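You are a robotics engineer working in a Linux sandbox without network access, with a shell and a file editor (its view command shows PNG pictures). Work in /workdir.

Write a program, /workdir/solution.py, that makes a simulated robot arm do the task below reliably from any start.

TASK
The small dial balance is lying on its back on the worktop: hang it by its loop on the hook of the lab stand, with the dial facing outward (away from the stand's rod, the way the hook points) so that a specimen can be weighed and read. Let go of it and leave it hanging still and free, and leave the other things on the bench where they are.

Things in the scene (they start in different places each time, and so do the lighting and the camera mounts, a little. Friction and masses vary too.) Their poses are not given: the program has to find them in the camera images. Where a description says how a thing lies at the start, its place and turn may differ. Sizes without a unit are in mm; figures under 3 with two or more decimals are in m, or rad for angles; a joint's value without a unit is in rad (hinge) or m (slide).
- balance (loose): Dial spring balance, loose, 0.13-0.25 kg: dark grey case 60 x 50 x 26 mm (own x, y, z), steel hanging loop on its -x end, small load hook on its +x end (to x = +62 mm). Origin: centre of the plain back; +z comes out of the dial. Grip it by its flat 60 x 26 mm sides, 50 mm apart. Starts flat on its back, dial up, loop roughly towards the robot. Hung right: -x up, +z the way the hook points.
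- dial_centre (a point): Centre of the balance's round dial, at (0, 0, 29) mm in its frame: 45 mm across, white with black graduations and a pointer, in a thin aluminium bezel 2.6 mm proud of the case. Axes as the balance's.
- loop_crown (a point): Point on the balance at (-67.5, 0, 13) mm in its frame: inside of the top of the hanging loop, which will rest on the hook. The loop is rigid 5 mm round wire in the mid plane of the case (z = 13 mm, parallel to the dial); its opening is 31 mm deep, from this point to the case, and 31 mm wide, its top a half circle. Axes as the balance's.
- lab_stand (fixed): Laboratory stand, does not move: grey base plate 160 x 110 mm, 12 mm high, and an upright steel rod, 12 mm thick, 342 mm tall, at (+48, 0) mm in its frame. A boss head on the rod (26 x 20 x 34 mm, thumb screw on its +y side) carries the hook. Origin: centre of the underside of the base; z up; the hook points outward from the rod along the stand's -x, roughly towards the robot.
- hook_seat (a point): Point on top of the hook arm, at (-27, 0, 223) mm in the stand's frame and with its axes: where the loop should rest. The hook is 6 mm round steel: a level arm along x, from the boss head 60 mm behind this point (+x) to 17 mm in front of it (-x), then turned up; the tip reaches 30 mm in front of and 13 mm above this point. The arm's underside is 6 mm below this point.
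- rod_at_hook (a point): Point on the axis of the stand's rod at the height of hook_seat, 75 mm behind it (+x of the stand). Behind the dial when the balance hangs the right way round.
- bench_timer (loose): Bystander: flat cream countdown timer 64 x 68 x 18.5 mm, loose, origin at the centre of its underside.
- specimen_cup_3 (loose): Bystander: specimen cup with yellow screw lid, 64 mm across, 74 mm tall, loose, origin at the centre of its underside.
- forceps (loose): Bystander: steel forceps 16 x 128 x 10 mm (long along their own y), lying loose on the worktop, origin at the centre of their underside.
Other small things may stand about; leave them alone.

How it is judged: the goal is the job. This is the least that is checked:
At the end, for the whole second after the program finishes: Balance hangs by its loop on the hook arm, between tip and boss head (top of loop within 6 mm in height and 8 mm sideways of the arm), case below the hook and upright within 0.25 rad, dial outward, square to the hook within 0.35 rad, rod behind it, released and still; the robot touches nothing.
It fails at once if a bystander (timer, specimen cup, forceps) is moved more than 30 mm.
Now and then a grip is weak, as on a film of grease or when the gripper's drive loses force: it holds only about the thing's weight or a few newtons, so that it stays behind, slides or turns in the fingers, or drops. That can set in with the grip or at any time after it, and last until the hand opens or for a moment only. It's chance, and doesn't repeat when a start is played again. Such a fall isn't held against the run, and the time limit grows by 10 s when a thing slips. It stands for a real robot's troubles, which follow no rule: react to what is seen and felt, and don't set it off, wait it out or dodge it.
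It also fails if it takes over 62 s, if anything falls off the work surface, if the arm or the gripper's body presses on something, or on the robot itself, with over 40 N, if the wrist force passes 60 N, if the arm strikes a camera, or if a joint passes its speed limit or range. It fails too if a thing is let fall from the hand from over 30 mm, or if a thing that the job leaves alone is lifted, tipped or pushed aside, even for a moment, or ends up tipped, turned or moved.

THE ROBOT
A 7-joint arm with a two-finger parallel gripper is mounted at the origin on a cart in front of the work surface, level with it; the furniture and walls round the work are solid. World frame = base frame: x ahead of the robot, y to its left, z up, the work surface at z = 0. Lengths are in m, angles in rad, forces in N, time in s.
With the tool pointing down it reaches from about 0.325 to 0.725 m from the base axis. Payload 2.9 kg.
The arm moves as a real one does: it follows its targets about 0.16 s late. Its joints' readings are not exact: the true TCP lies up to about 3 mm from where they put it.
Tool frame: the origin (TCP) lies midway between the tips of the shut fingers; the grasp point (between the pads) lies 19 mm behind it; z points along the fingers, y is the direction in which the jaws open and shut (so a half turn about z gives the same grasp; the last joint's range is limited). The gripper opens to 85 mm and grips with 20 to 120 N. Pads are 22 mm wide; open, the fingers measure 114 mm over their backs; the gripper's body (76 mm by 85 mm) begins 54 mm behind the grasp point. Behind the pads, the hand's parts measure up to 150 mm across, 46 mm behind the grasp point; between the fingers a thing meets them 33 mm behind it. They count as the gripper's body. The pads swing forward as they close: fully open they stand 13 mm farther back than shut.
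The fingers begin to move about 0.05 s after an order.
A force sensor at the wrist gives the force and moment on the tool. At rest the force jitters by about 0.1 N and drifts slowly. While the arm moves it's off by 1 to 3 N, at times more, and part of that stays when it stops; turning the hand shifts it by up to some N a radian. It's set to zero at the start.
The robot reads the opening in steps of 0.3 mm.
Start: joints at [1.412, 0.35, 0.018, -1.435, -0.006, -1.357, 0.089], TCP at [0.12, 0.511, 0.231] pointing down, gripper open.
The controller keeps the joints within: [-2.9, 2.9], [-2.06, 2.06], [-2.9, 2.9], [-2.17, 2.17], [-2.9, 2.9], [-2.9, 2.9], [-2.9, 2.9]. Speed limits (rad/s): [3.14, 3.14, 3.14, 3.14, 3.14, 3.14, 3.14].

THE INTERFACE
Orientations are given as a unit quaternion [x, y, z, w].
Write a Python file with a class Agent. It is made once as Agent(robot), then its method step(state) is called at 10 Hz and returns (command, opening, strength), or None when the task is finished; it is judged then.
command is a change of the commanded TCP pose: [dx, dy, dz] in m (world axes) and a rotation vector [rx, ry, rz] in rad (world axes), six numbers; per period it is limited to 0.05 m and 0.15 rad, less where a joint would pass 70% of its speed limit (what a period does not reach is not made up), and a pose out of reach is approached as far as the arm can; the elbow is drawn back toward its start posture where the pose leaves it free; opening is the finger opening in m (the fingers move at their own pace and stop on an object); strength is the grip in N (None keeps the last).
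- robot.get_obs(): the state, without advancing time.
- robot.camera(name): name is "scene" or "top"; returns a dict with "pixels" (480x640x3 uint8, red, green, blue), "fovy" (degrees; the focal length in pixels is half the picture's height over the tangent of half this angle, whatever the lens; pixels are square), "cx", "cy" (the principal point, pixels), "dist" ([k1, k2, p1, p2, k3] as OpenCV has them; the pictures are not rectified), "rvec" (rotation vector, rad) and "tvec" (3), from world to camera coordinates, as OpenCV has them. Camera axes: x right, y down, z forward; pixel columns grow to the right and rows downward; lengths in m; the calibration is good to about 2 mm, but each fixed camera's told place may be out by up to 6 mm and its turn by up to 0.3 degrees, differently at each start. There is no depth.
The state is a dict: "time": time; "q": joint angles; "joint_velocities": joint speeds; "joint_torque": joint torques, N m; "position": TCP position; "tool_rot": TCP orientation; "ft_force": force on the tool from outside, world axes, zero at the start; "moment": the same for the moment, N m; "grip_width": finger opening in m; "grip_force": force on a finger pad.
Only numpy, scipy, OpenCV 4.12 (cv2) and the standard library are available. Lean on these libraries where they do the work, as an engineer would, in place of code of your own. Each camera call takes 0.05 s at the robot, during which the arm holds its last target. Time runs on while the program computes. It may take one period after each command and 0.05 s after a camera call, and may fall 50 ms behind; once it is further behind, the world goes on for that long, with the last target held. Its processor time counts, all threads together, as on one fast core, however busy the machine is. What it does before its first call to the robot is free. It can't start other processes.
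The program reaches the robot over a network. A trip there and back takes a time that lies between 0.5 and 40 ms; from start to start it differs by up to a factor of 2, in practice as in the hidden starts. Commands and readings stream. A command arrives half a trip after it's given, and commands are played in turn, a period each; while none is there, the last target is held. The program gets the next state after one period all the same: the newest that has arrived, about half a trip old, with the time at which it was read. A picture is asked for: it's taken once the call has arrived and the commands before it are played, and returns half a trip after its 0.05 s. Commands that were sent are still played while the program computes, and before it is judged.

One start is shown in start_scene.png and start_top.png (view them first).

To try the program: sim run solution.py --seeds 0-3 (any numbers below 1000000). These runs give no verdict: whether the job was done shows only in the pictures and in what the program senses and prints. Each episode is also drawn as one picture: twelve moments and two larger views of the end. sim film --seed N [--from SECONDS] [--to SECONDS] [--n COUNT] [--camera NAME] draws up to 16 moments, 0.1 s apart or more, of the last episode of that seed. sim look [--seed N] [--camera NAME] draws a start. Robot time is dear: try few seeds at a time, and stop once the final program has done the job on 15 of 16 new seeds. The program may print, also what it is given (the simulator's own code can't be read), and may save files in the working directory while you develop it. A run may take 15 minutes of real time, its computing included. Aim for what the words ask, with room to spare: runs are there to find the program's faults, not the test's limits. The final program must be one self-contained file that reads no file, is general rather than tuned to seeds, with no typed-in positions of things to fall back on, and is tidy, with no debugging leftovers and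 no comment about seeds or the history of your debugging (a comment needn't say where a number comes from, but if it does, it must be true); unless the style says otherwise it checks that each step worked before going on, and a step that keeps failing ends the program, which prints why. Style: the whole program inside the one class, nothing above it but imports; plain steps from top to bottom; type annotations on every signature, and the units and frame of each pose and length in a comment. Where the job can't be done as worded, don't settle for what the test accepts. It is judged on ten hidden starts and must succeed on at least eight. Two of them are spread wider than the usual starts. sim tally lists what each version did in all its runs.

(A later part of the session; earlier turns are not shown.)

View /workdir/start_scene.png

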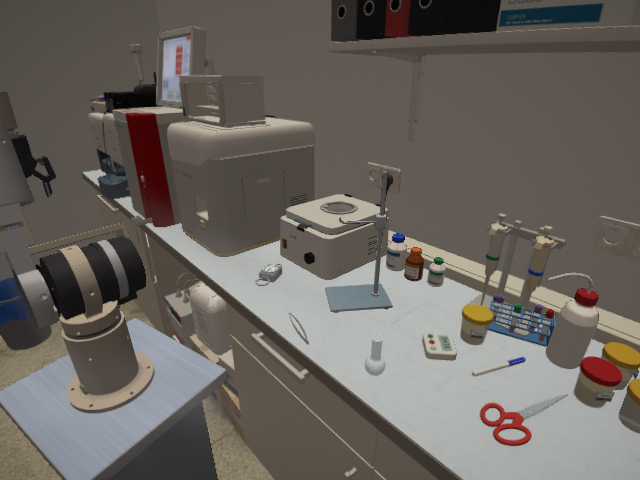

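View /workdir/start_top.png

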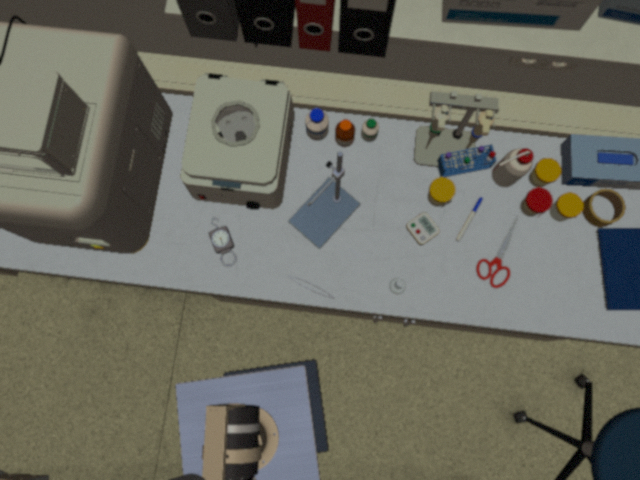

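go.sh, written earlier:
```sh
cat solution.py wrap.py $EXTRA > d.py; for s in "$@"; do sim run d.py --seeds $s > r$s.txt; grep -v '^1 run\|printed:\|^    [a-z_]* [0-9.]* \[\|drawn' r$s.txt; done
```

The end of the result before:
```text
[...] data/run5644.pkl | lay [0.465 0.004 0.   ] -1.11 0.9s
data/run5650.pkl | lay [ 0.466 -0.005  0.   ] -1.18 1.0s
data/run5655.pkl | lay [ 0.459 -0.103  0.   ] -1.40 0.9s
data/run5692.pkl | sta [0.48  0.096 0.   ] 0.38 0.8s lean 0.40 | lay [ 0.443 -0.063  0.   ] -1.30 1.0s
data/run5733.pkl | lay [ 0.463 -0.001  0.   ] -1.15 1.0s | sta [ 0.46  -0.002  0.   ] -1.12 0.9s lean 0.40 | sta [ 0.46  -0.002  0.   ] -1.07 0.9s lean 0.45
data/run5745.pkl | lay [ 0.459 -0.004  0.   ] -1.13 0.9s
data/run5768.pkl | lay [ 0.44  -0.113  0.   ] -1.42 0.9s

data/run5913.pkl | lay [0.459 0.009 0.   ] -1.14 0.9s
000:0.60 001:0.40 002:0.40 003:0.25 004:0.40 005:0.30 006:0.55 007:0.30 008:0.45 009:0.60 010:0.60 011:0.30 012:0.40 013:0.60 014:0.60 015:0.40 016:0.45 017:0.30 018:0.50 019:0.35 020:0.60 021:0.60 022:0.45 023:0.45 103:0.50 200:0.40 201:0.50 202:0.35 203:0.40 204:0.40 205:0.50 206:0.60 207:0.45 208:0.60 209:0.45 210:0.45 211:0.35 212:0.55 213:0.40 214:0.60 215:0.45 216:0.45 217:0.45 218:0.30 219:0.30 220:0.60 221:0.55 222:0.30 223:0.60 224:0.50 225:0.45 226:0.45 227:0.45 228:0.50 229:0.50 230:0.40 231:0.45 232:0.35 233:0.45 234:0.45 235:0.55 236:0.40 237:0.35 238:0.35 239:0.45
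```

```bash
cd /workdir && cat solution.py && cat go.sh wrap.py inj.py
```

```text
"""Hang the dial balance by its loop on the hook of the lab stand.

The arm cannot hold its tool level so near its base, so the balance is hung with the hand
leaning down onto it, and that grip is only in reach while the balance lies crosswise.
The steps: turn it crosswise on a clear spot, grip it with the hand leaning over the loop,
roll it upright, measure it in the hand, thread it onto the hook, lower it and let go.
"""
import itertools
from typing import Any, Callable, Generator, Iterator, Optional, Sequence

import cv2
import numpy as np
from scipy.linalg import block_diag, null_space
from scipy.ndimage import map_coordinates
from scipy.optimize import least_squares
from scipy.spatial.transform import Rotation


class Agent:
    """Lengths are in m, angles in rad, forces in N and times in s, unless a comment says otherwise.

    pose:  4 x 4 matrix from a thing's own frame to the world frame.
    hand:  [x, y, z, heading, lean, roll]: the grasp point in the world frame, the bearing toward
           which the fingers point, their angle from straight down, and the turn about them.
    model: parts (colour number, points in the thing's frame, wire thickness or 0 for a convex
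           solid), listed from back to front.
    view:  a picture with its calibration.
    """

    PERIOD = 0.1
    TRIES = 5
    GRIP = 60.0                     # N
    OPEN = 0.082                    # m between the pads
    SHUT = 0.043                    # m, just under the case's width, so that a slipping case is not pinched
    BUMP = 22.0                     # N at the wrist that stops a move
    PAD_SETBACK = 0.019             # m from the TCP back to the grasp point
    WRIST_SETBACK = 0.294           # m from the grasp point back to the wrist joint
    TILT = np.radians(42)           # of the hand over the loop, from the dial's normal
    CROSSWISE = np.radians(68)      # from the bearing of the clear spot, clockwise, to the balance's +x
    PARK = (0.33, 0.22, 0.15)       # m, world frame: a grasp point from which the hand hides none of the bench
    SWING_RADIUS = 0.4              # m from the base axis: the hand travels here, short of the things on the bench
    BASE_HEIGHT = 0.012             # m, top of the stand's base plate above the worktop

    # Points in the balance's frame, m.
    GRASP = (0.003, 0.0, 0.024)     # high enough for the fingertips to clear the worktop
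    LOOP_CENTRE = (-0.052, 0.0, 0.013)
    TIP_WHEN_THREADED = (-0.072, 0.0, 0.043)

    # Places (x, z) of the loop's centre in the stand's frame, m: from before the tip until level with
    # the hook's arm, then just above its rest, and at rest.
    THREAD = ((-0.088, 0.231), (-0.054, 0.230), (-0.041, 0.221), (-0.034, 0.220))
    OVER_SEAT = (-0.027, 0.213)
    SEATED = (-0.027, 0.2075)
    PLAY = 0.0125                   # m that the loop can move from centred until it meets the arm

    # Plan of the bench: world (x, y) of its first cell in m, the side of a cell in m, cells along x and y.
    PLAN_ORIGIN = (0.2, -0.65)
    CELL = 0.0025
    PLAN_SIZE = (240, 420)

    # Rough brightness of the balance's colours 0 to 4, relative to what it lies on.
    ON_WORKTOP = (0.75, 0.45, 0.45, 0.45, 1.05)
    ON_BASE = (1.1, 0.75, 0.75, 0.75, 1.7)

    BLUR = {"scene": 0.6, "top": 1.0}   # pixels
    SHOTS = {"scene": 1, "top": 2}      # pictures averaged per look

    def __init__(self, robot: Any) -> None:
        self.robot = robot
        self.state = robot.get_obs()
        self.balance_model = self.build_balance()
        self.stand_model = self.build_stand()
        self.finger_model = self.build_fingers()
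        self.shift = {name: np.zeros(3) for name in self.BLUR}  # corrections to the cameras, world frame
        self.empty = {}                 # each camera's picture of the bench without the balance
        self.stand = np.eye(4)          # pose of the stand
        self.clearance = np.zeros(self.PLAN_SIZE[::-1])  # m from each cell of the plan to the nearest bulky thing
        self.spot = np.zeros(3)         # world x, y and heading for laying the balance crosswise
        tool = self.tool_now()
        self.hand = np.r_[self.apply(tool, (0, 0, -self.PAD_SETBACK)), self.yaw(tool), 0, 0]  # as commanded
        self.trim = np.zeros(3)         # world shift added to the commanded hand, against the joints' friction
        self.opening = self.OPEN
        self.held = None                # balance frame to tool frame, while it is gripped
        self.flat_hand = self.hand      # the hand that took the balance off the bench
        self.way_back = []              # hands that lead off the hook, while the hand is at it
        self.orders = self.run()

    def step(self, state: dict) -> Optional[tuple]:
        self.state = state
        return next(self.orders, None)

    # ------------------------------------------------------------------ the job

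    def run(self) -> Iterator[tuple]:
        try:
            balance = self.survey()
        except RuntimeError as trouble:
            print(f"Stopped: {trouble}.")
            return
        for attempt in range(self.TRIES):
            try:
                if attempt > 0:
                    yield from self.start_over()
                    views = self.look()
                    if self.is_hanging(views):
                        break
                    balance = self.find_balance(views)
                if not self.lies_crosswise(balance):
                    yield from self.lay_crosswise(balance)
                    balance = self.find_balance(self.look())
                yield from self.take_by_tilted_grip(balance)
                yield from self.bring_to_hook()
                held = self.measure_grip()
                yield from self.thread_loop(held)
                yield from self.seat_loop(held)
                yield from self.let_go()
                if not self.is_hanging(self.look()):
                    raise RuntimeError("the balance is not seen hanging on the hook")
                break
            except RuntimeError as trouble:
                print(f"Try {attempt + 1} failed at {self.state['time']:.1f} s: {trouble}.")
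        else:
            print("Stopped: every try failed.")
            return
        still = yield from self.wait_until_still()
        print("The balance hangs still on the hook." if still else "Stopped: the balance hangs, but keeps swinging.")

    def survey(self) -> np.ndarray:
        """Find the stand, the balance, the obstacles and a clear spot. Returns the balance's pose."""
        views = self.look()
        self.find_stand(views)
        balance = self.find_balance_at_start(views)
        covers = {}
        for name, view in views.items():
            covers[name] = self.silhouette(view, self.balance_model, balance, (0, 0, *view["image"].shape[1::-1]), 3)
            self.empty[name] = cv2.inpaint(view["image"].astype(np.uint8), covers[name], 3, cv2.INPAINT_NS).astype(np.float32)
        bare = self.find_bare_worktop(views, covers, balance)
        self.clearance = self.find_clearance(bare)
        self.spot = self.find_clear_spot(bare)
        return balance

    def lies_crosswise(self, balance: np.ndarray) -> bool:
        return bool(np.linalg.norm(balance[:2, 3] - self.spot[:2]) < 0.035
                    and abs(self.wrap(self.yaw(balance) - self.spot[2])) < 0.2)

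    def lay_crosswise(self, balance: np.ndarray) -> Iterator[tuple]:
        """Carry the balance, flat and low, to the clear spot, and stand back."""
        point = self.apply(balance, self.GRASP)
        if self.distance_to_base(point[0], point[1]) < 0.05:  # the fingertips must clear the stand's base
            point[2] = self.GRASP[2] + self.BASE_HEIGHT
        bearing = np.arctan2(point[1], point[0])
        # The last joint stands at about turn + roll; these choices keep it within its range.
        turn = self.wrap(bearing - self.yaw(balance) - self.CROSSWISE) + self.CROSSWISE
        heading, roll = bearing - turn, (-np.pi if turn > 1.6 else 0.0)
        grasp = self.choose_grasp(point, heading, roll)
        above = grasp + (0, 0, 0.05, 0, 0, 0)
        toward_spot = self.spot[:2] - grasp[:2]  # the side from which there is room to come in
        entry = above + np.r_[toward_spot * 0.06 / max(0.06, np.linalg.norm(toward_spot)), 0.025, 0, 0, 0]
        yield from self.move(*self.swing_to(entry), speed=0.45)
        yield from self.move(self.within_reach(entry), above, speed=0.18)
        yield from self.pick_up(grasp, balance)
        goal = np.r_[self.spot[:2], self.hand[2], self.spot[2], self.hand[4:]]
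        # It turns mostly in the second half of the way, where there is room.
        path = [self.hand + (goal - self.hand) * (share, share, 0, share ** 2, 0, 0) for share in np.linspace(0, 1, 9)[1:-1]]
        yield from self.move(*map(self.within_reach, path), goal, speed=0.2)
        yield from self.set_down()
        yield from self.stand_back(self.lookout())

    def take_by_tilted_grip(self, balance: np.ndarray) -> Iterator[tuple]:
        if not self.lies_crosswise(balance):
            raise RuntimeError("the balance does not lie where it was set down")
        grasp = np.r_[self.apply(balance, self.GRASP), self.yaw(balance), self.TILT, -np.pi]
        above = self.backed(grasp, 0.055)
        by_way_of = [] if np.allclose(self.hand, self.lookout()) else [*self.swing_to(self.lookout()), self.lookout()]
        yield from self.move(*by_way_of, above, speed=0.3)
        yield from self.pick_up(grasp, balance)

    def bring_to_hook(self) -> Iterator[tuple]:
        """Roll the balance upright over the clear spot and carry it to the front of the hook."""
        front = self.hand_for_loop(self.THREAD[0], self.held)
        upright = np.r_[self.hand[:2], front[2], self.hand[3], front[4:]]
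        raised = self.hand + (0, 0, 0.04, 0, 0, 0)
        # It stays crosswise and no farther out than the clear spot until it is near the hook.
        inside = np.r_[(upright[:3] + 2 * front[:3]) / 3, min(upright[3], front[3]), front[4:]]
        inside[:2] *= min(1.0, np.linalg.norm(upright[:2]) / np.linalg.norm(inside[:2]))
        yield from self.move(raised, upright, inside, front, speed=0.17)
        yield from self.settle()

    def thread_loop(self, held: np.ndarray) -> Iterator[tuple]:
        """Follow the hook's shape with the loop."""
        path = [self.hand_for_loop(place, held) for place in self.THREAD]
        self.way_back = path[::-1]
        yield from self.move(path[0], speed=0.05)
        yield from self.move(*path[1:], speed=0.04, limit=np.linalg.norm(self.state["ft_force"]) + 6)
        yield from self.settle()

    def seat_loop(self, held: np.ndarray) -> Iterator[tuple]:
        """Centre the loop on the arm by touching it from the side, then lower it until the hook carries it."""
        side, start = self.stand[:3, 1], self.tool_pose(self.hand)[:3, 3]
        touched = yield from self.feel(side, self.PLAY + 0.009, speed=0.007, push=1.4)
        offset = (self.state["position"] - start) @ side - self.PLAY
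        centring = np.r_[side * offset, 0, 0, 0] if touched and abs(offset) < 0.008 else np.zeros(6)
        yield from self.move(self.hand_for_loop(self.OVER_SEAT, held) + centring, speed=0.025)
        yield from self.wait(0.3)
        rest = self.hand_for_loop(self.SEATED, held)
        touched = yield from self.lower(rest[2] - 0.007, speed=0.004, push=1.2)
        as_expected = abs(self.state["position"][2] - self.tool_pose(rest)[2, 3]) < 0.005
        if not (touched and as_expected) and not self.is_threaded():
            raise RuntimeError("the loop is not resting on the hook")

    def let_go(self) -> Iterator[tuple]:
        """Ease the fingers open, so that the balance is not set swinging, and withdraw."""
        self.held = None
        for self.opening in self.state["grip_width"] + np.arange(1, 6) * 0.001:
            yield from self.wait(self.PERIOD)
        yield from self.open_fingers()
        yield from self.move(self.backed(self.hand, 0.06), speed=0.08)
        self.way_back = []
        yield from self.wait(0.3)

    def wait_until_still(self) -> Generator[tuple, None, bool]:
        """Watch the hanging balance until four pictures in a row show no change."""
        pose = self.hanging(self.SEATED)
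        quiet, before = 0, None
        give_up = self.state["time"] + 8
        while quiet < 4 and self.state["time"] < give_up:
            view = self.take_view("scene")
            window = left, top, width, height = self.window(view, self.balance_model, pose, 4)
            watched = (self.silhouette(view, self.balance_model, pose, window, 3)
                       > self.silhouette(view, self.finger_model, self.tool_now(), window, 6))
            now = view["image"][top:top + height, left:left + width].mean(axis=2)
            quiet = quiet + 1 if before is not None and np.sum(np.abs(now - before)[watched] > 6) < 5 else 0
            before = now
            yield from self.wait(self.PERIOD)
        return quiet == 4

    def start_over(self) -> Iterator[tuple]:
        """From wherever a try failed: free the hand and clear the cameras' view."""
        if self.held is not None and self.has_balance() and self.way_back:
            yield from self.leave_hook()
        if self.held is not None and self.has_balance():
            over_spot = np.r_[self.spot[:2], self.hand[2], self.spot[2], self.hand[4:]]
            flat = np.r_[self.spot[:2], min(self.hand[2], 0.085), self.spot[2], self.flat_hand[4:]]
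            yield from self.move(over_spot, flat, speed=0.2)
            yield from self.set_down()
        self.held = None
        yield from self.open_fingers()
        if self.way_back:
            yield from self.move(self.backed(self.hand, 0.06), speed=0.08)
            self.way_back = []
        park = np.r_[self.PARK, self.spot[2], 0, self.hand[5]]
        if not np.allclose(self.hand, park):
            over_spot = np.r_[self.spot[:2], park[2], self.hand[3], park[4:]]
            yield from self.stand_back(over_spot, np.r_[self.SWING_RADIUS, 0.08, park[2:]], park)

    def leave_hook(self) -> Iterator[tuple]:
        """Draw the balance back off the hook; if its loop has caught there, leave it hanging."""
        ahead = self.stand[:3, 0]
        try:
            yield from self.move(*[hand for hand in self.way_back if (hand - self.hand)[:3] @ ahead < 0.003], speed=0.03, limit=10)
            self.way_back = []
        except RuntimeError:
            if self.has_balance():
                yield from self.let_go()

    # ------------------------------------------------------------------ gripping

    def pick_up(self, grasp: np.ndarray, balance: np.ndarray) -> Iterator[tuple]:
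        """Grip the balance and lift it just clear of the bench; let go at once if the grip gives way."""
        yield from self.settle()
        yield from self.move(grasp, speed=0.09)
        yield from self.settle()
        self.opening = self.SHUT
        yield from self.wait(0.5)
< truncated lines 275-620 >
...iew: dict, model: list, shades: Sequence[float], height: float, half: int, yaws: np.ndarray) -> list:
        """Rough poses on the worktop, clearly different and best first, from templates reaching `half` cells."""
        plan = self.plan(view, height).mean(axis=2)
        overhead = {"K": np.array([[10 / self.CELL, 0, half], [0, 10 / self.CELL, half], [0, 0, 1]]), "dist": np.zeros(5),
                    "pose": self.frame((0, 0, 10), (0, 0, 0)), "blur": view["blur"]}
        found = []
        for yaw in yaws:
            cover = self.render(overhead, model, self.frame((0, 0, 0), (0, 0, yaw)), (0, 0, 2 * half + 1, 2 * half + 1))
            near = cv2.dilate((cover.sum(axis=2) > 0.2).astype(np.uint8), np.ones((7, 7), np.uint8))
            scores = cv2.matchTemplate(plan, 1 + cover @ (np.float32(shades) - 1), cv2.TM_CCOEFF_NORMED, mask=near)
            _, score, _, cell = cv2.minMaxLoc(np.nan_to_num(scores, posinf=0))
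            found.append((score, *(np.add(cell, half) * self.CELL + self.PLAN_ORIGIN), yaw))
        poses = []
        for _, x, y, yaw in sorted(found, reverse=True):
            if all(np.hypot(x - pose[0, 3], y - pose[1, 3]) > 0.03 or abs(self.wrap(yaw - self.yaw(pose))) > 0.45 for pose in poses):
                poses.append(self.frame((x, y, 0), (0, 0, yaw)))
        return poses

    def fit(self, views: dict, model: list, place: Callable[[np.ndarray], np.ndarray], spread: Sequence[float],
            camera_spread: float = 0.002, start: Optional[np.ndarray] = None, tool: Optional[np.ndarray] = None) -> dict:
        """Fit the parameters x of the pose place(x), and a small shift of each camera, to the pictures.

        spread is how far each parameter may be from zero (those over 0.1 are angles). The result's match
        is the share of the difference from the background that the model explains, and its shades are each
        colour's brightness over that of the background.
        """
        count = len(spread)
        sigma = np.r_[spread, np.full(3 * len(views), camera_spread)]
        x = np.zeros(len(sigma))
        if start is not None:
            x[:count] = start

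        def posed(x: np.ndarray, camera: int) -> np.ndarray:
            return self.frame(x[count:].reshape(-1, 3)[camera], (0, 0, 0)) @ place(x[:count])

        def errors(x: np.ndarray) -> np.ndarray:
            return np.concatenate([compare(posed(x, i))[0] for i, compare in enumerate(compares)] + [2 * x / sigma])

        def slopes(x: np.ndarray) -> np.ndarray:
            # A camera sees shifts across its line of sight and turns; how x brings those about is known exactly.
            blocks = []
            for i, (compare, view) in enumerate(zip(compares, views.values())):
                pose = posed(x, i)
                sight = pose[:3, 3] - np.linalg.inv(view["pose"])[:3, 3]
                probes = block_diag(0.001 * null_space([sight]).T, 0.015 * np.eye(3))
                changes = [compare(self.nudged(pose, probe / 2))[0] - compare(self.nudged(pose, -probe / 2))[0] for probe in probes]
                motions = [self.difference(pose, posed(x + dx, i)) / 1e-4 for dx in 1e-4 * np.eye(len(x))]
                blocks.append((motions @ np.linalg.pinv(probes) @ changes).T)
            return np.vstack(blocks + [np.diag(2 / sigma)])

        for reach in (6, 3):
            compares, blanks = zip(*(self.comparer(view, model, posed(x, i), reach, tool) for i, view in enumerate(views.values())))
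            x = x + least_squares(lambda dx: errors(x + dx), np.zeros(len(x)), lambda dx: slopes(x + dx),
                                  x_scale=np.where(sigma > 0.1, 0.1, 0.004), max_nfev=8, ftol=3e-3).x
        results = [compare(posed(x, i)) for i, compare in enumerate(compares)]
        return {"x": x[:count], "pose": place(x[:count]), "shifts": x[count:].reshape(-1, 3),
                "match": np.mean([1 - np.sum(error ** 2) / blank for (error, _), blank in zip(results, blanks)]),
                "shades": np.mean([shades for _, shades in results], axis=0)}

    def comparer(self, view: dict, model: list, pose: np.ndarray, reach: int, tool: Optional[np.ndarray]) -> tuple:
        """A function from a trial pose to the pixel errors and the parts' shades, and the cost of no model at all.

        It looks within `reach` pixels of the model at `pose`, leaving out the fingers if `tool` is given.
        """
        window = left, top, width, height = self.window(view, model, pose, reach + 4)
        crop = np.s_[top:top + height, left:left + width]
        near = self.silhouette(view, model, pose, window, reach)
        if view["empty"] is None:
            behind = cv2.inpaint(view["image"][crop].astype(np.uint8), near, 3, cv2.INPAINT_NS).astype(np.float32)
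        else:
            behind = view["empty"][crop]
        used = near > 0
        if tool is not None:
            used &= self.silhouette(view, self.finger_model, tool, window, 1) == 0
        if used.sum() < 50:
            raise RuntimeError("a camera's view is blocked")
        seen, behind = view["image"][crop][used], behind[used]
        tolerance = 0.08 * np.median(behind)
        weights = np.array([(1 / 3, 1 / 3, 1 / 3), (1, 0, -1)]).T  # brightness, and red against blue

        def soften(difference: np.ndarray) -> np.ndarray:
            error = difference @ weights / tolerance
            return (np.sign(error) * np.sqrt(np.log1p(error ** 2))).ravel()

        def compare(trial: np.ndarray) -> tuple:
            cover = self.render(view, model, trial, window)[used]
            own = seen - behind * (1 - cover.sum(axis=1, keepdims=True))
            colours = np.linalg.solve(cover.T @ cover + 1e-3 * np.eye(cover.shape[1]), cover.T @ own)
            shades = colours.mean(axis=1) * cover.sum(axis=0) / (cover.T @ behind.mean(axis=1) + 1e-3)
            return soften(own - cover @ colours), shades

        return compare, np.sum(soften(seen - behind) ** 2) + 1

    def window(self, view: dict, model: list, pose: np.ndarray, margin: int) -> tuple:
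        """Left, top, width and height, in pixels, of the part of the picture that shows the model."""
        pixels, _ = self.project(view, model, pose)
        size = np.array(view["image"].shape[1::-1])
        low = np.clip(pixels.min(axis=0).astype(int) - margin, 0, size - 8)
        high = np.clip(pixels.max(axis=0).astype(int) + margin + 1, low + 8, size)
        return (*low, *(high - low))

    def silhouette(self, view: dict, model: list, pose: np.ndarray, window: tuple, margin: int) -> np.ndarray:
        covered = (self.render(view, model, pose, window).sum(axis=2) > 0.2).astype(np.uint8)
        return cv2.dilate(covered, cv2.getStructuringElement(cv2.MORPH_ELLIPSE, (2 * margin + 1,) * 2))

    def render(self, view: dict, model: list, pose: np.ndarray, window: tuple) -> np.ndarray:
        """The share of each pixel in the window that each colour of the model covers."""
        left, top, width, height = window
        fine = 4
        pixels, depths = self.project(view, model, pose)
        corners = np.rint(((pixels - (left, top) + 0.5) * fine - 0.5) * 16).astype(np.int32)
        ends = np.cumsum([len(points) for _, points, _ in model])[:-1]
        labels = np.full((height * fine, width * fine), 255, np.uint8)
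        for (colour, _, wire), outline, depth in zip(model, np.split(corners, ends), np.split(depths, ends)):
            if wire:
                thickness = max(1, round(wire * view["K"][0, 0] / depth.mean() * fine) - 1)
                cv2.polylines(labels, [outline], False, colour, thickness, shift=4)
            else:
                cv2.fillConvexPoly(labels, cv2.convexHull(outline), colour, shift=4)
        layers = [cv2.resize(cv2.compare(labels, colour, cv2.CMP_EQ), (width, height), interpolation=cv2.INTER_AREA)
                  for colour in range(1 + max(part[0] for part in model))]
        return cv2.GaussianBlur(np.dstack(layers) / np.float32(255), (0, 0), view["blur"]).reshape(height, width, -1)

    def project(self, view: dict, model: list, pose: np.ndarray) -> tuple:
        """Pixels and depths of the model's points."""
        local = self.apply(view["pose"] @ pose, np.vstack([points for _, points, _ in model]))
        return cv2.projectPoints(local, np.zeros(3), np.zeros(3), view["K"], view["dist"])[0][:, 0], local[:, 2]

    # ------------------------------------------------------------------ models (box and circle take mm)

    def build_balance(self) -> list:
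        """In the balance's frame. Colours: 0 loop, 1 case sides, 2 loop end, 3 front, 4 dial, 5 load hook."""
        case = np.vstack([self.box((-x, x), (-y, y), (0, 26)) for x, y in ((30, 19), (28, 23), (24, 25))])  # rounded corners
        dial = np.vstack([self.circle(0, z, 22.5) for z in (26, 29)])
        load_hook = np.vstack([self.box((30,), (0,), (13,)), np.roll(self.circle(52, 13, 8.5)[:-1], 8, axis=0)[:13]])
        return [(5, load_hook, 0.003), (1, case, 0), (2, case[case[:, 0] < -0.025], 0), (3, case[case[:, 2] > 0], 0),
                (4, dial, 0), (0, self.circle(-52, 13, 18), 0.005)]

    def build_stand(self) -> list:
        """In the stand's frame. Colours: 0 base sides, 1 base top, 2 rod, 3 hook, 4 boss head."""
        hook = np.array([(35, 0, 220), (-44, 0, 220), (-52, 0, 224), (-55, 0, 233)]) / 1000
        return [(0, self.box((-80, 80), (-55, 55), (4, 12)), 0), (1, self.box((-80, 80), (-55, 55), (12,)), 0),
                (2, self.box((48,), (0,), (16, 338)), 0.012), (3, hook, 0.006), (4, self.box((35, 61), (-10, 10), (203, 237)), 0)]

    def build_fingers(self) -> list:
        """In the tool frame: blocks round the pads, the knuckles and the gripper's body."""
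        return [(0, self.box((-11, 11), (26 * side, 38 * side), (-45, -6)), 0) for side in (-1, 1)] + \
               [(0, self.box((-20, 20), (20 * side, 68 * side), (-110, -45)), 0) for side in (-1, 1)] + \
               [(0, self.box((-30, 30), (-42, 42), (-200, -65)), 0)]

    @staticmethod
    def box(x: Sequence[float], y: Sequence[float], z: Sequence[float]) -> np.ndarray:
        return np.array(list(itertools.product(x, y, z)), float) / 1000

    @staticmethod
    def circle(x: float, z: float, radius: float) -> np.ndarray:
        angles = np.linspace(0, 2 * np.pi, 17)
        return np.column_stack([x + radius * np.cos(angles), radius * np.sin(angles), np.full(17, z)]) / 1000

    # ------------------------------------------------------------------ geometry

    @staticmethod
    def frame(position: Sequence[float], rotation_vector: Sequence[float]) -> np.ndarray:
        pose = np.eye(4)
        pose[:3, :3] = cv2.Rodrigues(np.array(rotation_vector, float))[0]
        pose[:3, 3] = position
        return pose

    def nudged(self, pose: np.ndarray, change: np.ndarray) -> np.ndarray:
        """The pose after a shift and a turn about its own origin, both in world axes."""
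        return self.frame(pose[:3, 3] + change[:3], change[3:]) @ self.frame(-pose[:3, 3], (0, 0, 0)) @ pose

    @staticmethod
    def apply(pose: np.ndarray, points: Sequence) -> np.ndarray:
        return np.asarray(points) @ pose[:3, :3].T + pose[:3, 3]

    @staticmethod
    def difference(start: np.ndarray, end: np.ndarray) -> np.ndarray:
        """Shift and rotation vector, in world axes, from one pose to another."""
        return np.r_[end[:3, 3] - start[:3, 3], Rotation.from_matrix(end[:3, :3] @ start[:3, :3].T).as_rotvec()]

    @staticmethod
    def yaw(pose: np.ndarray) -> float:
        return float(np.arctan2(pose[1, 0], pose[0, 0]))

    @staticmethod
    def wrap(angle: float) -> float:
        return (angle + np.pi) % (2 * np.pi) - np.pi
cat solution.py wrap.py $EXTRA > d.py; for s in "$@"; do sim run d.py --seeds $s > r$s.txt; grep -v '^1 run\|printed:\|^    [a-z_]* [0-9.]* \[\|drawn' r$s.txt; done

import pickle
Base=Agent
np.set_printoptions(precision=2,suppress=True,linewidth=200)
class Agent(Base):
    def __init__(s,robot):
        s.log=[];s.pics=[];s.weak=False;s.tag='';s.real=robot;super().__init__(s)
    def get_obs(s): return s.real.get_obs()
    def camera(s,n):
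        c=s.real.camera(n);s.pics.append((n,s.tag,s.state,c));return c
    def step(s,st):
        s.log.append((s.tag,st,s.hand));c=super().step(st)
        w=s.opening<.046 and st['grip_width']<.05 and st['grip_force']<36
        if w!=s.weak: print('  weak' if w else '  weak over','%.1f'%st['time'],s.tag,'%.1f'%st['grip_force'],'%.4f'%st['grip_width'])
        s.weak=w
        if c is None:
            Q=np.array([l[1]['q'] for l in s.log]);k='run%d'%(s.stand[0,3]*1e4)
            print(k,'qmin',Q.min(0),'qmax',Q.max(0));pickle.dump((s.log,s.pics),open('data/%s.pkl'%k,'wb'))
        return c
    def settle(s):
        t=s.state['time'];yield from super().settle()
        if s.state['time']-t>.5: print('  slow settle %.1f %.1f'%(t,s.state['time']),s.state['q'])
    def find_balance(s,v):
        pickle.dump((s.log,s.pics),open('data/run%d.pkl'%(s.stand[0,3]*1e4),'wb')) if s.tag=='start_over' else 0
        s.lying=[];B=super().find_balance(v);print('  lying',B[:3,3],'%.2f'%s.yaw(B),[(round(s.yaw(r['pose']),2),round(float(r['match']),2)) for r in s.lying]);return B
    lying=[]
    def fit(s,v,m,p,sp,**k):
        r=super().fit(v,m,p,sp,**k);s.lying.append(r)
        if r['match']>.15 and len(sp)>3: print('  fit %.1f'%s.state['time'],'m %.2f'%r['match'],(r['x']*1e3).round(1),'loop',(s.apply(np.linalg.inv(s.stand)@r['pose'],s.LOOP_CENTRE)*1e3).round(1),r['shades'])
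        return r
    def feel(s,d,*a,**k):
        p=s.tool_pose(s.hand)[:3,3];r=yield from super().feel(d,*a,**k)
        if d[2]==0: print('  side',r,'offset %.1f'%((s.state['position']-p)@d*1e3-12.5),s.state['ft_force'])
        return r
    def lower(s,h,speed,push):
        r=yield from super().lower(h,speed,push)
        if r or push<3: print('  lower',r,'%.1f mm above limit'%((s.hand[2]-h)*1e3),s.state['ft_force'],'err',(s.tool_pose(s.hand)[:3,3]-s.state['position'])*1e3,'trim',s.trim*1e3)
        return r
def _w(n):
    f=getattr(Base,n)
    def g(s,*a,**k):
        s.tag=n;print(n,'%.1f'%s.state['time'],s.state['q']);return (yield from f(s,*a,**k))
    setattr(Agent,n,g)
for n in 'lay_crosswise take_by_tilted_grip bring_to_hook thread_loop seat_loop let_go wait_until_still start_over'.split(): _w(n)
class Agent(Agent):
    PLAN={5167:('bring_to_hook',.5,.5,.0502),5504:('bring_to_hook',3.6,.2,.0503),5138:('lay_crosswise',8.3,.6,.056),5264:('seat_loop',.8,1.2,.0503)}
    t0=None;done=False
    def step(s,st):
        c=super().step(st);p=s.PLAN.get(int(s.stand[0,3]*1e4)) or min(s.PLAN.items(),key=lambda kv:abs(kv[0]-s.stand[0,3]*1e4))[1]
        if c is not None and s.tag==p[0] and not s.done:
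            if s.t0 is None: s.t0=st['time']
            if st['time']-s.t0>p[1]+p[2]: s.done=True
            elif st['time']-s.t0>p[1]: print('  inject',st['time'],st['grip_width'],round(st['grip_force'],1));return c[0],p[3],c[2]
        return c
```

```bash
cd /workdir && sed -n 274,450p solution.py
```

```bash
cd /workdir && sed -n 451,622p solution.py
```

```text
        yield from self.wait(0.5)
        if not self.has_balance():
            raise RuntimeError("the fingers did not close on the balance's sides")
        self.flat_hand = grasp
        for order in itertools.chain(self.move(grasp + (0, 0, 0.022, 0, 0, 0), speed=0.08, limit=35), self.wait(0.3)):
            yield order
            if not self.has_balance() or self.state["grip_force"] < self.GRIP / 3:
                raise RuntimeError("the grip gave way")
        self.held = np.linalg.inv(self.tool_pose(grasp)) @ balance

    def has_balance(self) -> bool:
        return 0.046 < self.state["grip_width"] < 0.054

    def check_hold(self) -> None:
        if self.held is not None and not self.has_balance():
            raise RuntimeError("the balance slipped out of the fingers")

    def set_down(self) -> Iterator[tuple]:
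        """Lower the balance until the worktop bears it, and open."""
        flat = self.GRASP[2]
        yield from self.settle()
        touched = yield from self.lower(flat + 0.018, speed=0.02, push=4)
        if not touched:
            yield from self.lower(flat - 0.003, speed=0.01, push=2.5)
        self.held = None
        if self.hand[2] > flat + 0.016:  # it has turned in the fingers: loosen them and let it sink flat
            self.opening = self.state["grip_width"] + 0.0012
            yield from self.wait(0.2)
            yield from self.lower(flat + 0.008, speed=0.025, push=6)
        yield from self.open_fingers()

    def open_fingers(self) -> Iterator[tuple]:
        self.opening = self.OPEN
        for _ in range(12):
            if self.state["grip_width"] > self.OPEN - 0.005:
                return
            yield from self.wait(self.PERIOD)
        raise RuntimeError("the fingers do not open")

    def choose_grasp(self, point: np.ndarray, heading: float, roll: float) -> np.ndarray:
        """The hand for gripping near this world point: leaned and shifted away from whatever stands close by."""
        ahead, left = self.frame((0, 0, 0), (0, 0, heading))[:2, :2].T
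        turn = np.arctan2(point[1], point[0]) - heading
        steel = self.apply(self.stand, np.vstack([np.linspace((-0.057, 0, 0.22), (0.048, 0, 0.22), 8),
                                                  np.linspace((0.048, 0, 0), (0.048, 0, 0.342), 12)]))

        def cost(hand: np.ndarray) -> float:
            # The hand seen from above: fingertips, knuckles, body, and the wrist's motor on its left.
            knuckles, body, wrist = (self.backed(hand, back)[:2] for back in (0.046, 0.12, self.WRIST_SETBACK))
            motor = wrist + 0.07 * np.array([-wrist[1], wrist[0]]) / np.linalg.norm(wrist)
            centres = [hand[:2] + 0.048 * left, hand[:2] - 0.048 * left, knuckles + 0.06 * left, knuckles - 0.06 * left, body, motor]
            radii = (0.011, 0.011, 0.018, 0.018, 0.045, 0.045)
            cells = (np.array(centres) - self.PLAN_ORIGIN) / self.CELL
            gaps = map_coordinates(self.clearance, cells.T[::-1], order=1, mode="nearest") - radii
            # Its axis must also pass the hook and the rod, here and at the clear spot.
            hands = hand + (0, 0, 0.03, 0, 0, 0), np.r_[self.spot[:2], hand[2], self.spot[2], hand[4:]]
            axes = np.array([self.backed(each, back)[:3] for each in hands for back in np.linspace(0.06, 0.3, 8)])
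            steel_gap = np.linalg.norm(axes[:, None] - steel, axis=2).min()
            last_joint = turn + roll + 1.8 * hand[4] * np.sin(turn)  # roughly
            if gaps[:-1].min() < -0.008 or steel_gap < 0.055 or abs(last_joint) > 2.7:
                return np.inf
            comfort = 0.5 * abs(np.linalg.norm(wrist) - 0.385) + 0.03 * abs(hand[4]) + 1.5 * np.linalg.norm(hand[:3] - point)
            return comfort + 6 * np.maximum(0.025 - gaps, 0).sum() + 10 * max(0.075 - steel_gap, 0)

        options = itertools.product((-0.01, 0, 0.01), (-0.005, 0, 0.005), np.linspace(-0.6, 0.6, 25))
        best = min((np.r_[point[:2] + along * ahead + across * left, point[2], heading, lean, roll] for along, across, lean in options), key=cost)
        if np.isinf(cost(best)):
            raise RuntimeError("there is no room for the hand round the balance")
        return best

    def within_reach(self, hand: np.ndarray) -> np.ndarray:
        """The hand, straightened where the elbow would not fold far enough, and raised for the balance's dipping end."""
        for lean in np.linspace(hand[4], 0, 13):
            eased = np.r_[hand[:2], hand[2] + 0.07 * abs(lean - hand[4]), hand[3], lean, hand[5]]
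            if np.linalg.norm(self.backed(eased, self.WRIST_SETBACK)[:2]) > 0.37:
                break
        return eased

    def hanging(self, place: Sequence[float]) -> np.ndarray:
        """Pose of the upright balance, dial outward, with its loop's centre at (x, z) in the stand's frame."""
        return (self.stand @ self.frame((place[0], 0, place[1]), (0, np.pi / 2, 0))
                @ self.frame((0, 0, 0), (np.pi, 0, 0)) @ self.frame(np.negative(self.LOOP_CENTRE), (0, 0, 0)))

    def hand_for_loop(self, place: Sequence[float], held: np.ndarray) -> np.ndarray:
        """The hand that holds the balance as hanging(place) gives it."""
        tool = self.hanging(place) @ np.linalg.inv(held)
        return np.r_[self.apply(tool, (0, 0, -self.PAD_SETBACK)), self.yaw(self.stand), np.arccos(-tool[2, 2]), 0]

    # ------------------------------------------------------------------ moving

    def order(self, hand: np.ndarray, trim: Optional[np.ndarray] = None) -> tuple:
        change = self.difference(self.tool_pose(self.hand), self.tool_pose(hand))
        if trim is not None:
            change[:3] += trim - self.trim
            self.trim = trim
        self.hand = hand
        return change, self.opening, self.GRIP

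    def wait(self, seconds: float) -> Iterator[tuple]:
        for _ in range(round(seconds / self.PERIOD)):
            yield self.order(self.hand)

    def move(self, *hands: np.ndarray, speed: float = 0.25, limit: float = BUMP) -> Iterator[tuple]:
        """Pass through the hands; stop if the balance is lost, back off if the wrist force passes the limit."""
        path = np.array([self.hand, *hands])
        legs = np.diff(path, axis=0)
        turns = np.linalg.norm([legs[:, 5] - legs[:, 3], 0.8 * legs[:, 3], legs[:, 4]], axis=0)
        times = np.r_[0, np.cumsum(np.maximum(np.linalg.norm(legs[:, :3], axis=1) / speed, turns / 1.3) + 1e-6)]
        steps = np.convolve(np.ones(int(times[-1] / self.PERIOD) + 1), np.ones(3))  # eased at both ends
        schedule = np.r_[0, np.cumsum(steps)] / steps.sum() * times[-1]
        trail, progress, pace = [self.hand], 0.0, 1.0
        while progress < len(steps):
            # Slow down as a joint nears the speed at which the controller would cut the commands short.
            pace = (pace + np.clip((2.0 - np.abs(self.state["joint_velocities"]).max()) / 0.6, 0.25, 1)) / 2
            progress += pace
            time = np.interp(progress, np.arange(len(schedule)), schedule)
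            trail.append(np.array([np.interp(time, times, column) for column in path.T]))
            yield self.order(trail[-1], 0.8 * self.trim)
            self.check_hold()
            if np.linalg.norm(self.state["ft_force"]) > limit:
                for hand in trail[-2:-7:-1]:
                    yield self.order(hand)
                yield from self.wait(0.3)
                raise RuntimeError("the hand ran into something")
        self.hand = path[-1]

    def settle(self) -> Iterator[tuple]:
        """Wait for the arm, and make up any part of the move that the controller left out."""
        yield from self.wait(0.3)
        for tries in range(5):
            error = self.difference(self.tool_now(), self.tool_pose(self.hand))
            if np.linalg.norm(error[:3]) < 0.006 and np.linalg.norm(error[3:]) < 0.04:
                return
            if np.linalg.norm(self.state["ft_force"]) > 8:
                raise RuntimeError("something is in the hand's way")
            if tries > 0:
                yield 0.7 * error, self.opening, self.GRIP
            yield from self.wait(0.3)
        raise RuntimeError("the arm cannot reach its goal")

    def feel(self, direction: np.ndarray, distance: float, speed: float, push: float) -> Generator[tuple, None, bool]:
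        """Creep along a world direction, on a straight line, until something pushes back. True on contact."""
        step = np.r_[direction * speed * self.PERIOD, 0, 0, 0]
        free = self.state["ft_force"]
        for _ in range(round(distance / speed / self.PERIOD)):
            lag = self.tool_pose(self.hand)[:3, 3] - self.state["position"]
            aside = lag - (lag @ direction) * direction
            yield self.order(self.hand + step, np.clip(self.trim + 0.15 * aside, -0.005, 0.005))
            self.check_hold()
            if (free - self.state["ft_force"]) @ direction > push:
                yield self.order(self.hand - 2 * step)  # the arm lags this far behind its target
                return True
        return False

    def lower(self, height: float, speed: float, push: float) -> Generator[tuple, None, bool]:
        """Feel downward, at most until the grasp point is at this world z. True on contact."""
        return (yield from self.feel(np.array([0, 0, -1.0]), self.hand[2] - height, speed, push))

    def lookout(self) -> np.ndarray:
        """The hand that waits behind the clear spot, out of the cameras' way and ready for the tilted grip."""
        heading = self.spot[2]
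        return np.r_[self.spot[:2] - 0.11 * np.array([np.cos(heading), np.sin(heading)]), 0.115, heading, 0.5, -np.pi]

    def stand_back(self, *goals: np.ndarray) -> Iterator[tuple]:
        """Lift the open hand off whatever is between its fingers, and go through the goals."""
        clear = np.r_[self.hand[:2], max(self.hand[2], 0.07), self.hand[3:]]
        yield from self.move(clear, *map(self.within_reach, np.linspace(clear, goals[0], 6)[1:-1]), *goals, speed=0.35)
        yield from self.wait(0.2)

    def swing_to(self, goal: np.ndarray) -> list:
        """Upright hands on an arc round the robot's base, to the goal's bearing, heading and roll."""
        start, end = (np.r_[np.arctan2(hand[1], hand[0]), hand[2:]] for hand in (self.hand, goal))
        return [np.r_[self.SWING_RADIUS * np.cos(bearing), self.SWING_RADIUS * np.sin(bearing), z + 0.03, heading, 0, roll]
                for bearing, z, heading, _, roll in np.linspace(start, end, 5)[1:]]

    def backed(self, hand: np.ndarray, distance: float) -> np.ndarray:
        """The hand drawn back along its own axis."""
```

```text
        heading, lean = hand[3:5]
        return hand - distance * np.array([np.sin(lean) * np.cos(heading), np.sin(lean) * np.sin(heading), -np.cos(lean), 0, 0, 0])

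    def tool_pose(self, hand: np.ndarray) -> np.ndarray:
        turn = Rotation.from_euler("ZY", (hand[3], -hand[4])) * Rotation.from_euler("XZ", (np.pi, hand[5]))
        return self.frame(hand[:3] + turn.apply((0, 0, self.PAD_SETBACK)), turn.as_rotvec())

    def tool_now(self) -> np.ndarray:
        return self.frame(self.state["position"], Rotation.from_quat(self.state["tool_rot"]).as_rotvec())

    # ------------------------------------------------------------------ finding things

    def find_stand(self, views: dict) -> None:
        """Locate the stand, and shift the cameras so that both agree on its place."""
        outward = np.radians(np.arange(-120, 60, 6))
        guess = self.search(views["top"], self.stand_model[:2], (0.6, 0.6), self.BASE_HEIGHT, 44, outward)[0]
        fit = self.fit(views, self.stand_model, lambda x: guess @ self.frame((x[0], x[1], 0), (0, 0, x[2])),
                       (0.03, 0.03, 0.3), camera_spread=0.004)
        if fit["match"] < 0.55:
            raise RuntimeError("the stand is not seen")
        self.stand = fit["pose"]
        for name, shift in zip(views, fit["shifts"]):
            self.shift[name] = shift
            views[name]["pose"] = views[name]["pose"] @ self.frame(shift, (0, 0, 0))

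    def find_balance_at_start(self, views: dict) -> np.ndarray:
        """Pose of the balance, which starts on the worktop with its dial up and its loop toward the robot."""
        guesses = self.search(views["top"], self.balance_model[1:], self.ON_WORKTOP, 0.02, 34, np.radians(np.arange(-90, 91, 10)))
        fits = [self.fit_lying(views, guess) for guess in guesses[:3]]
        fit = max(fits, key=lambda fit: fit["match"] + 0.5 * np.clip(1 - fit["shades"][0], 0, 0.3))  # a loop shows dark
        if fit["match"] < 0.45:
            raise RuntimeError("the balance is not seen")
        return fit["pose"]

    def find_balance(self, views: dict) -> np.ndarray:
        """Pose of the balance lying on its back, any way round, on the worktop or on the stand's base."""
        turns = [self.frame((0, 0, 0), (0, 0, yaw)) for yaw in np.radians(np.arange(0, 360, 10))]
        for shades in (self.ON_WORKTOP, self.ON_BASE):
            for guess in self.search(views["top"], self.balance_model[1:], shades, 0.02, 34, np.radians(np.arange(0, 360, 10)))[:3]:
                rough = self.fit_lying(views, guess)
                if rough["match"] < 0.3:
                    continue
                # The case is nearly square: try every way round, on the same pixels.
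                compares = [self.comparer(view, self.balance_model, rough["pose"], 22, None)[0] for view in views.values()]
                turn = min(turns, key=lambda turn: sum(np.sum(compare(rough["pose"] @ turn)[0] ** 2) for compare in compares))
                fit = self.fit_lying(views, rough["pose"] @ turn)
                if fit["match"] > 0.45 and fit["shades"][4] > 1.12 * fit["shades"][3]:  # the dial is up
                    return fit["pose"]
        raise RuntimeError("the balance is not seen lying on its back")

    def fit_lying(self, views: dict, guess: np.ndarray) -> dict:
        rise = self.BASE_HEIGHT * (self.distance_to_base(guess[0, 3], guess[1, 3]) == 0) - guess[2, 3]
        return self.fit(views, self.balance_model, lambda x: guess @ self.frame((x[0], x[1], rise), (0, 0, x[2])), (0.03, 0.03, 0.3))

    def distance_to_base(self, x: np.ndarray, y: np.ndarray) -> np.ndarray:
        """From world (x, y) to the outline of the stand's base plate; 0 inside it."""
        local = self.apply(np.linalg.inv(self.stand), np.stack([x, y, 0 * x], axis=-1))[..., :2]
        return np.linalg.norm(np.maximum(np.abs(local) - (0.08, 0.055), 0), axis=-1)

    def plan_grid(self) -> tuple:
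        """World x and y of every cell of the plan."""
        return np.meshgrid(*(origin + self.CELL * np.arange(count) for origin, count in zip(self.PLAN_ORIGIN, self.PLAN_SIZE)))

    def find_bare_worktop(self, views: dict, covers: dict, balance: np.ndarray) -> np.ndarray:
        """The cells of the plan where both cameras see the worktop's colour, or the balance (given by covers)."""
        x, y = self.plan_grid()
        by_balance = np.hypot(x - balance[0, 3], y - balance[1, 3]) < 0.06
        bare = np.ones(x.shape, bool)
        for name, view in views.items():
            plan = self.plan({**view, "image": self.empty[name]}, 0.0)
            plain = np.abs(cv2.blur(plan, (2, 2)) / np.median(plan[by_balance], axis=0) - 1).max(axis=2) < 0.2
            if name == "scene":  # thin steel shows only as faint lines, and only in this sharper camera
                grey = plan.mean(axis=2)
                plain &= np.abs(grey - cv2.medianBlur(grey.astype(np.uint8), 9)) < 0.05 * grey
            bare &= plain | (self.plan({**view, "image": covers[name]}, 0.0) > 0)
        return bare.astype(np.uint8)

    def find_clearance(self, bare: np.ndarray) -> np.ndarray:
        """Each cell's distance to the bulky things on the worktop, negative inside them. The low base plate is left out."""
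        outline = max(cv2.findContours(bare, cv2.RETR_EXTERNAL, cv2.CHAIN_APPROX_SIMPLE)[0], key=cv2.contourArea)
        worktop = cv2.fillConvexPoly(np.zeros_like(bare), cv2.convexHull(outline), 1)
        taken = (worktop > bare) & (self.distance_to_base(*self.plan_grid()) > 0.01)
        bulky = cv2.morphologyEx(taken.astype(np.uint8), cv2.MORPH_OPEN, np.ones((7, 7), np.uint8))
        return (cv2.distanceTransform(1 - bulky, cv2.DIST_L2, 5) - cv2.distanceTransform(bulky, cv2.DIST_L2, 5)) * self.CELL

    def find_clear_spot(self, bare: np.ndarray) -> np.ndarray:
        """World x, y and heading of a bare piece of worktop, in good reach and to the left of the stand."""
        x, y = self.plan_grid()
        room = cv2.distanceTransform(bare, cv2.DIST_L2, 5) * self.CELL
        hook = self.apply(self.stand, (self.THREAD[0][0], 0, 0))
        allowed = (np.abs(np.hypot(x, y) - 0.46) < 0.018) & (y > hook[1] + 0.12) & (room > 0.06)
        if not allowed.any():
            raise RuntimeError("there is no clear spot on the worktop to turn the balance")
        score = np.minimum(room, 0.11) - 0.2 * np.abs(y)  # roomy, and straight ahead of the robot
        best = np.unravel_index(np.argmax(np.where(allowed, score, -np.inf)), x.shape)
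        return np.array([x[best], y[best], np.arctan2(y[best], x[best]) - self.CROSSWISE])

    def slipped(self, slip: Sequence[float]) -> np.ndarray:
        """self.held after a shift (x, y, z) in the balance's frame and a turn about the line between the pads."""
        pivot = self.frame(self.GRASP, (0, 0, 0))
        return self.held @ pivot @ self.frame(slip[:3], (0, slip[3], 0)) @ np.linalg.inv(pivot)

    def fit_held(self) -> dict:
        """Fit the slip of the gripped balance. It also takes up any offset between the cameras and the arm."""
        views, tool = self.look(), self.tool_now()

        def place(slip: np.ndarray) -> np.ndarray:
            return tool @ self.slipped(slip)

        compare, _ = self.comparer(views["scene"], self.balance_model, place(np.zeros(4)), 14, tool)
        slips = itertools.product(np.arange(-3, 4) * 0.006, (0,), np.arange(-2, 3) * 0.005, np.arange(-2, 3) * 0.2)
        start = min(np.array(list(slips)), key=lambda x: np.sum(compare(place(x))[0] ** 2))
        return self.fit(views, self.balance_model, place, (0.02, 0.01, 0.02, 0.3), start=start, tool=tool)

    def measure_grip(self) -> np.ndarray:
        """The balance's frame in the tool frame as the cameras see it, provided that it can be hung like that."""
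        self.check_hold()
        fit = self.fit_held()
        slide, _, _, turn = fit["x"]
        tip_beside_hand = abs(self.apply(self.slipped((slide, 0, 0, turn)), self.TIP_WHEN_THREADED)[0])
        if fit["match"] < 0.3 or abs(turn) > 0.3 or np.abs(fit["x"][:3]).max() > 0.02 or tip_beside_hand < 0.028:
            raise RuntimeError("the balance has slid or turned in the fingers")
        seen = self.slipped(fit["x"])
        if abs(turn) > 0.09:
            return seen
        offset = self.apply(seen, self.LOOP_CENTRE) - self.apply(self.held, self.LOOP_CENTRE)
        return self.frame(offset, (0, 0, 0)) @ self.held  # a turn this small is the fit's noise

    def is_threaded(self) -> bool:
        fit = self.fit_held()
        return fit["match"] > 0.3 and self.is_on_arm(fit["pose"])

    def is_hanging(self, views: dict) -> bool:
        loop = self.frame(self.LOOP_CENTRE, (0, 0, 0))

        def place(x: np.ndarray) -> np.ndarray:
            return self.hanging(self.SEATED) @ loop @ self.frame(x[:3], x[3:]) @ np.linalg.inv(loop)

        fit = self.fit(views, self.balance_model, place, (0.005, 0.005, 0.02, 0.3, 0.3, 0.3), tool=self.tool_now())
        return bool(fit["match"] > 0.3 and self.is_on_arm(fit["pose"]) and np.linalg.norm(fit["x"][3:]) < 0.35)

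    def is_on_arm(self, balance: np.ndarray) -> bool:
        x, y, z = self.apply(np.linalg.inv(self.stand) @ balance, self.LOOP_CENTRE)
        return bool(-0.05 < x < 0.033 and abs(y) < 0.008 and abs(z - self.SEATED[1]) < 0.006)

    # ------------------------------------------------------------------ matching models to pictures

    def look(self) -> dict:
        return {name: self.take_view(name) for name in self.BLUR}

    def take_view(self, name: str) -> dict:
        shots = [self.robot.camera(name) for _ in range(self.SHOTS[name])]
        shot = shots[0]
        image = np.mean([each["pixels"] for each in shots], axis=0, dtype=np.float32)
        focal = len(image) / 2 / np.tan(np.radians(shot["fovy"]) / 2)
        empty = self.empty.get(name)
        if empty is not None:  # follow the camera's exposure
            empty = empty * np.median((image[::8, ::8] + 1) / (empty[::8, ::8] + 1), axis=(0, 1))
        return {"image": image, "empty": empty, "blur": self.BLUR[name], "dist": np.array(shot["dist"], float),
                "K": np.array([[focal, 0, shot["cx"]], [0, focal, shot["cy"]], [0, 0, 1]]),
                "pose": self.frame(shot["tvec"], shot["rvec"]) @ self.frame(self.shift[name], (0, 0, 0))}  # world to camera

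    def plan(self, view: dict, height: float) -> np.ndarray:
        """The picture laid onto the level plane at this world z: columns along x, rows along y."""
        cell_to_world = np.array([[self.CELL, 0, self.PLAN_ORIGIN[0]], [0, self.CELL, self.PLAN_ORIGIN[1]], [0, 0, height], [0, 0, 1]])
        maps = cv2.initUndistortRectifyMap(view["K"], view["dist"], np.linalg.inv(view["pose"][:3] @ cell_to_world),
                                           np.eye(3), self.PLAN_SIZE, cv2.CV_32FC1)
        return cv2.remap(view["image"], *maps, cv2.INTER_LINEAR, borderMode=cv2.BORDER_REPLICATE)

    def search(self, view: dict, model: list, shades: Sequence[float], height: float, half: int, yaws: np.ndarray) -> list:
        """Rough poses on the worktop, clearly different and best first, from templates reaching `half` cells."""
        plan = self.plan(view, height).mean(axis=2)
```

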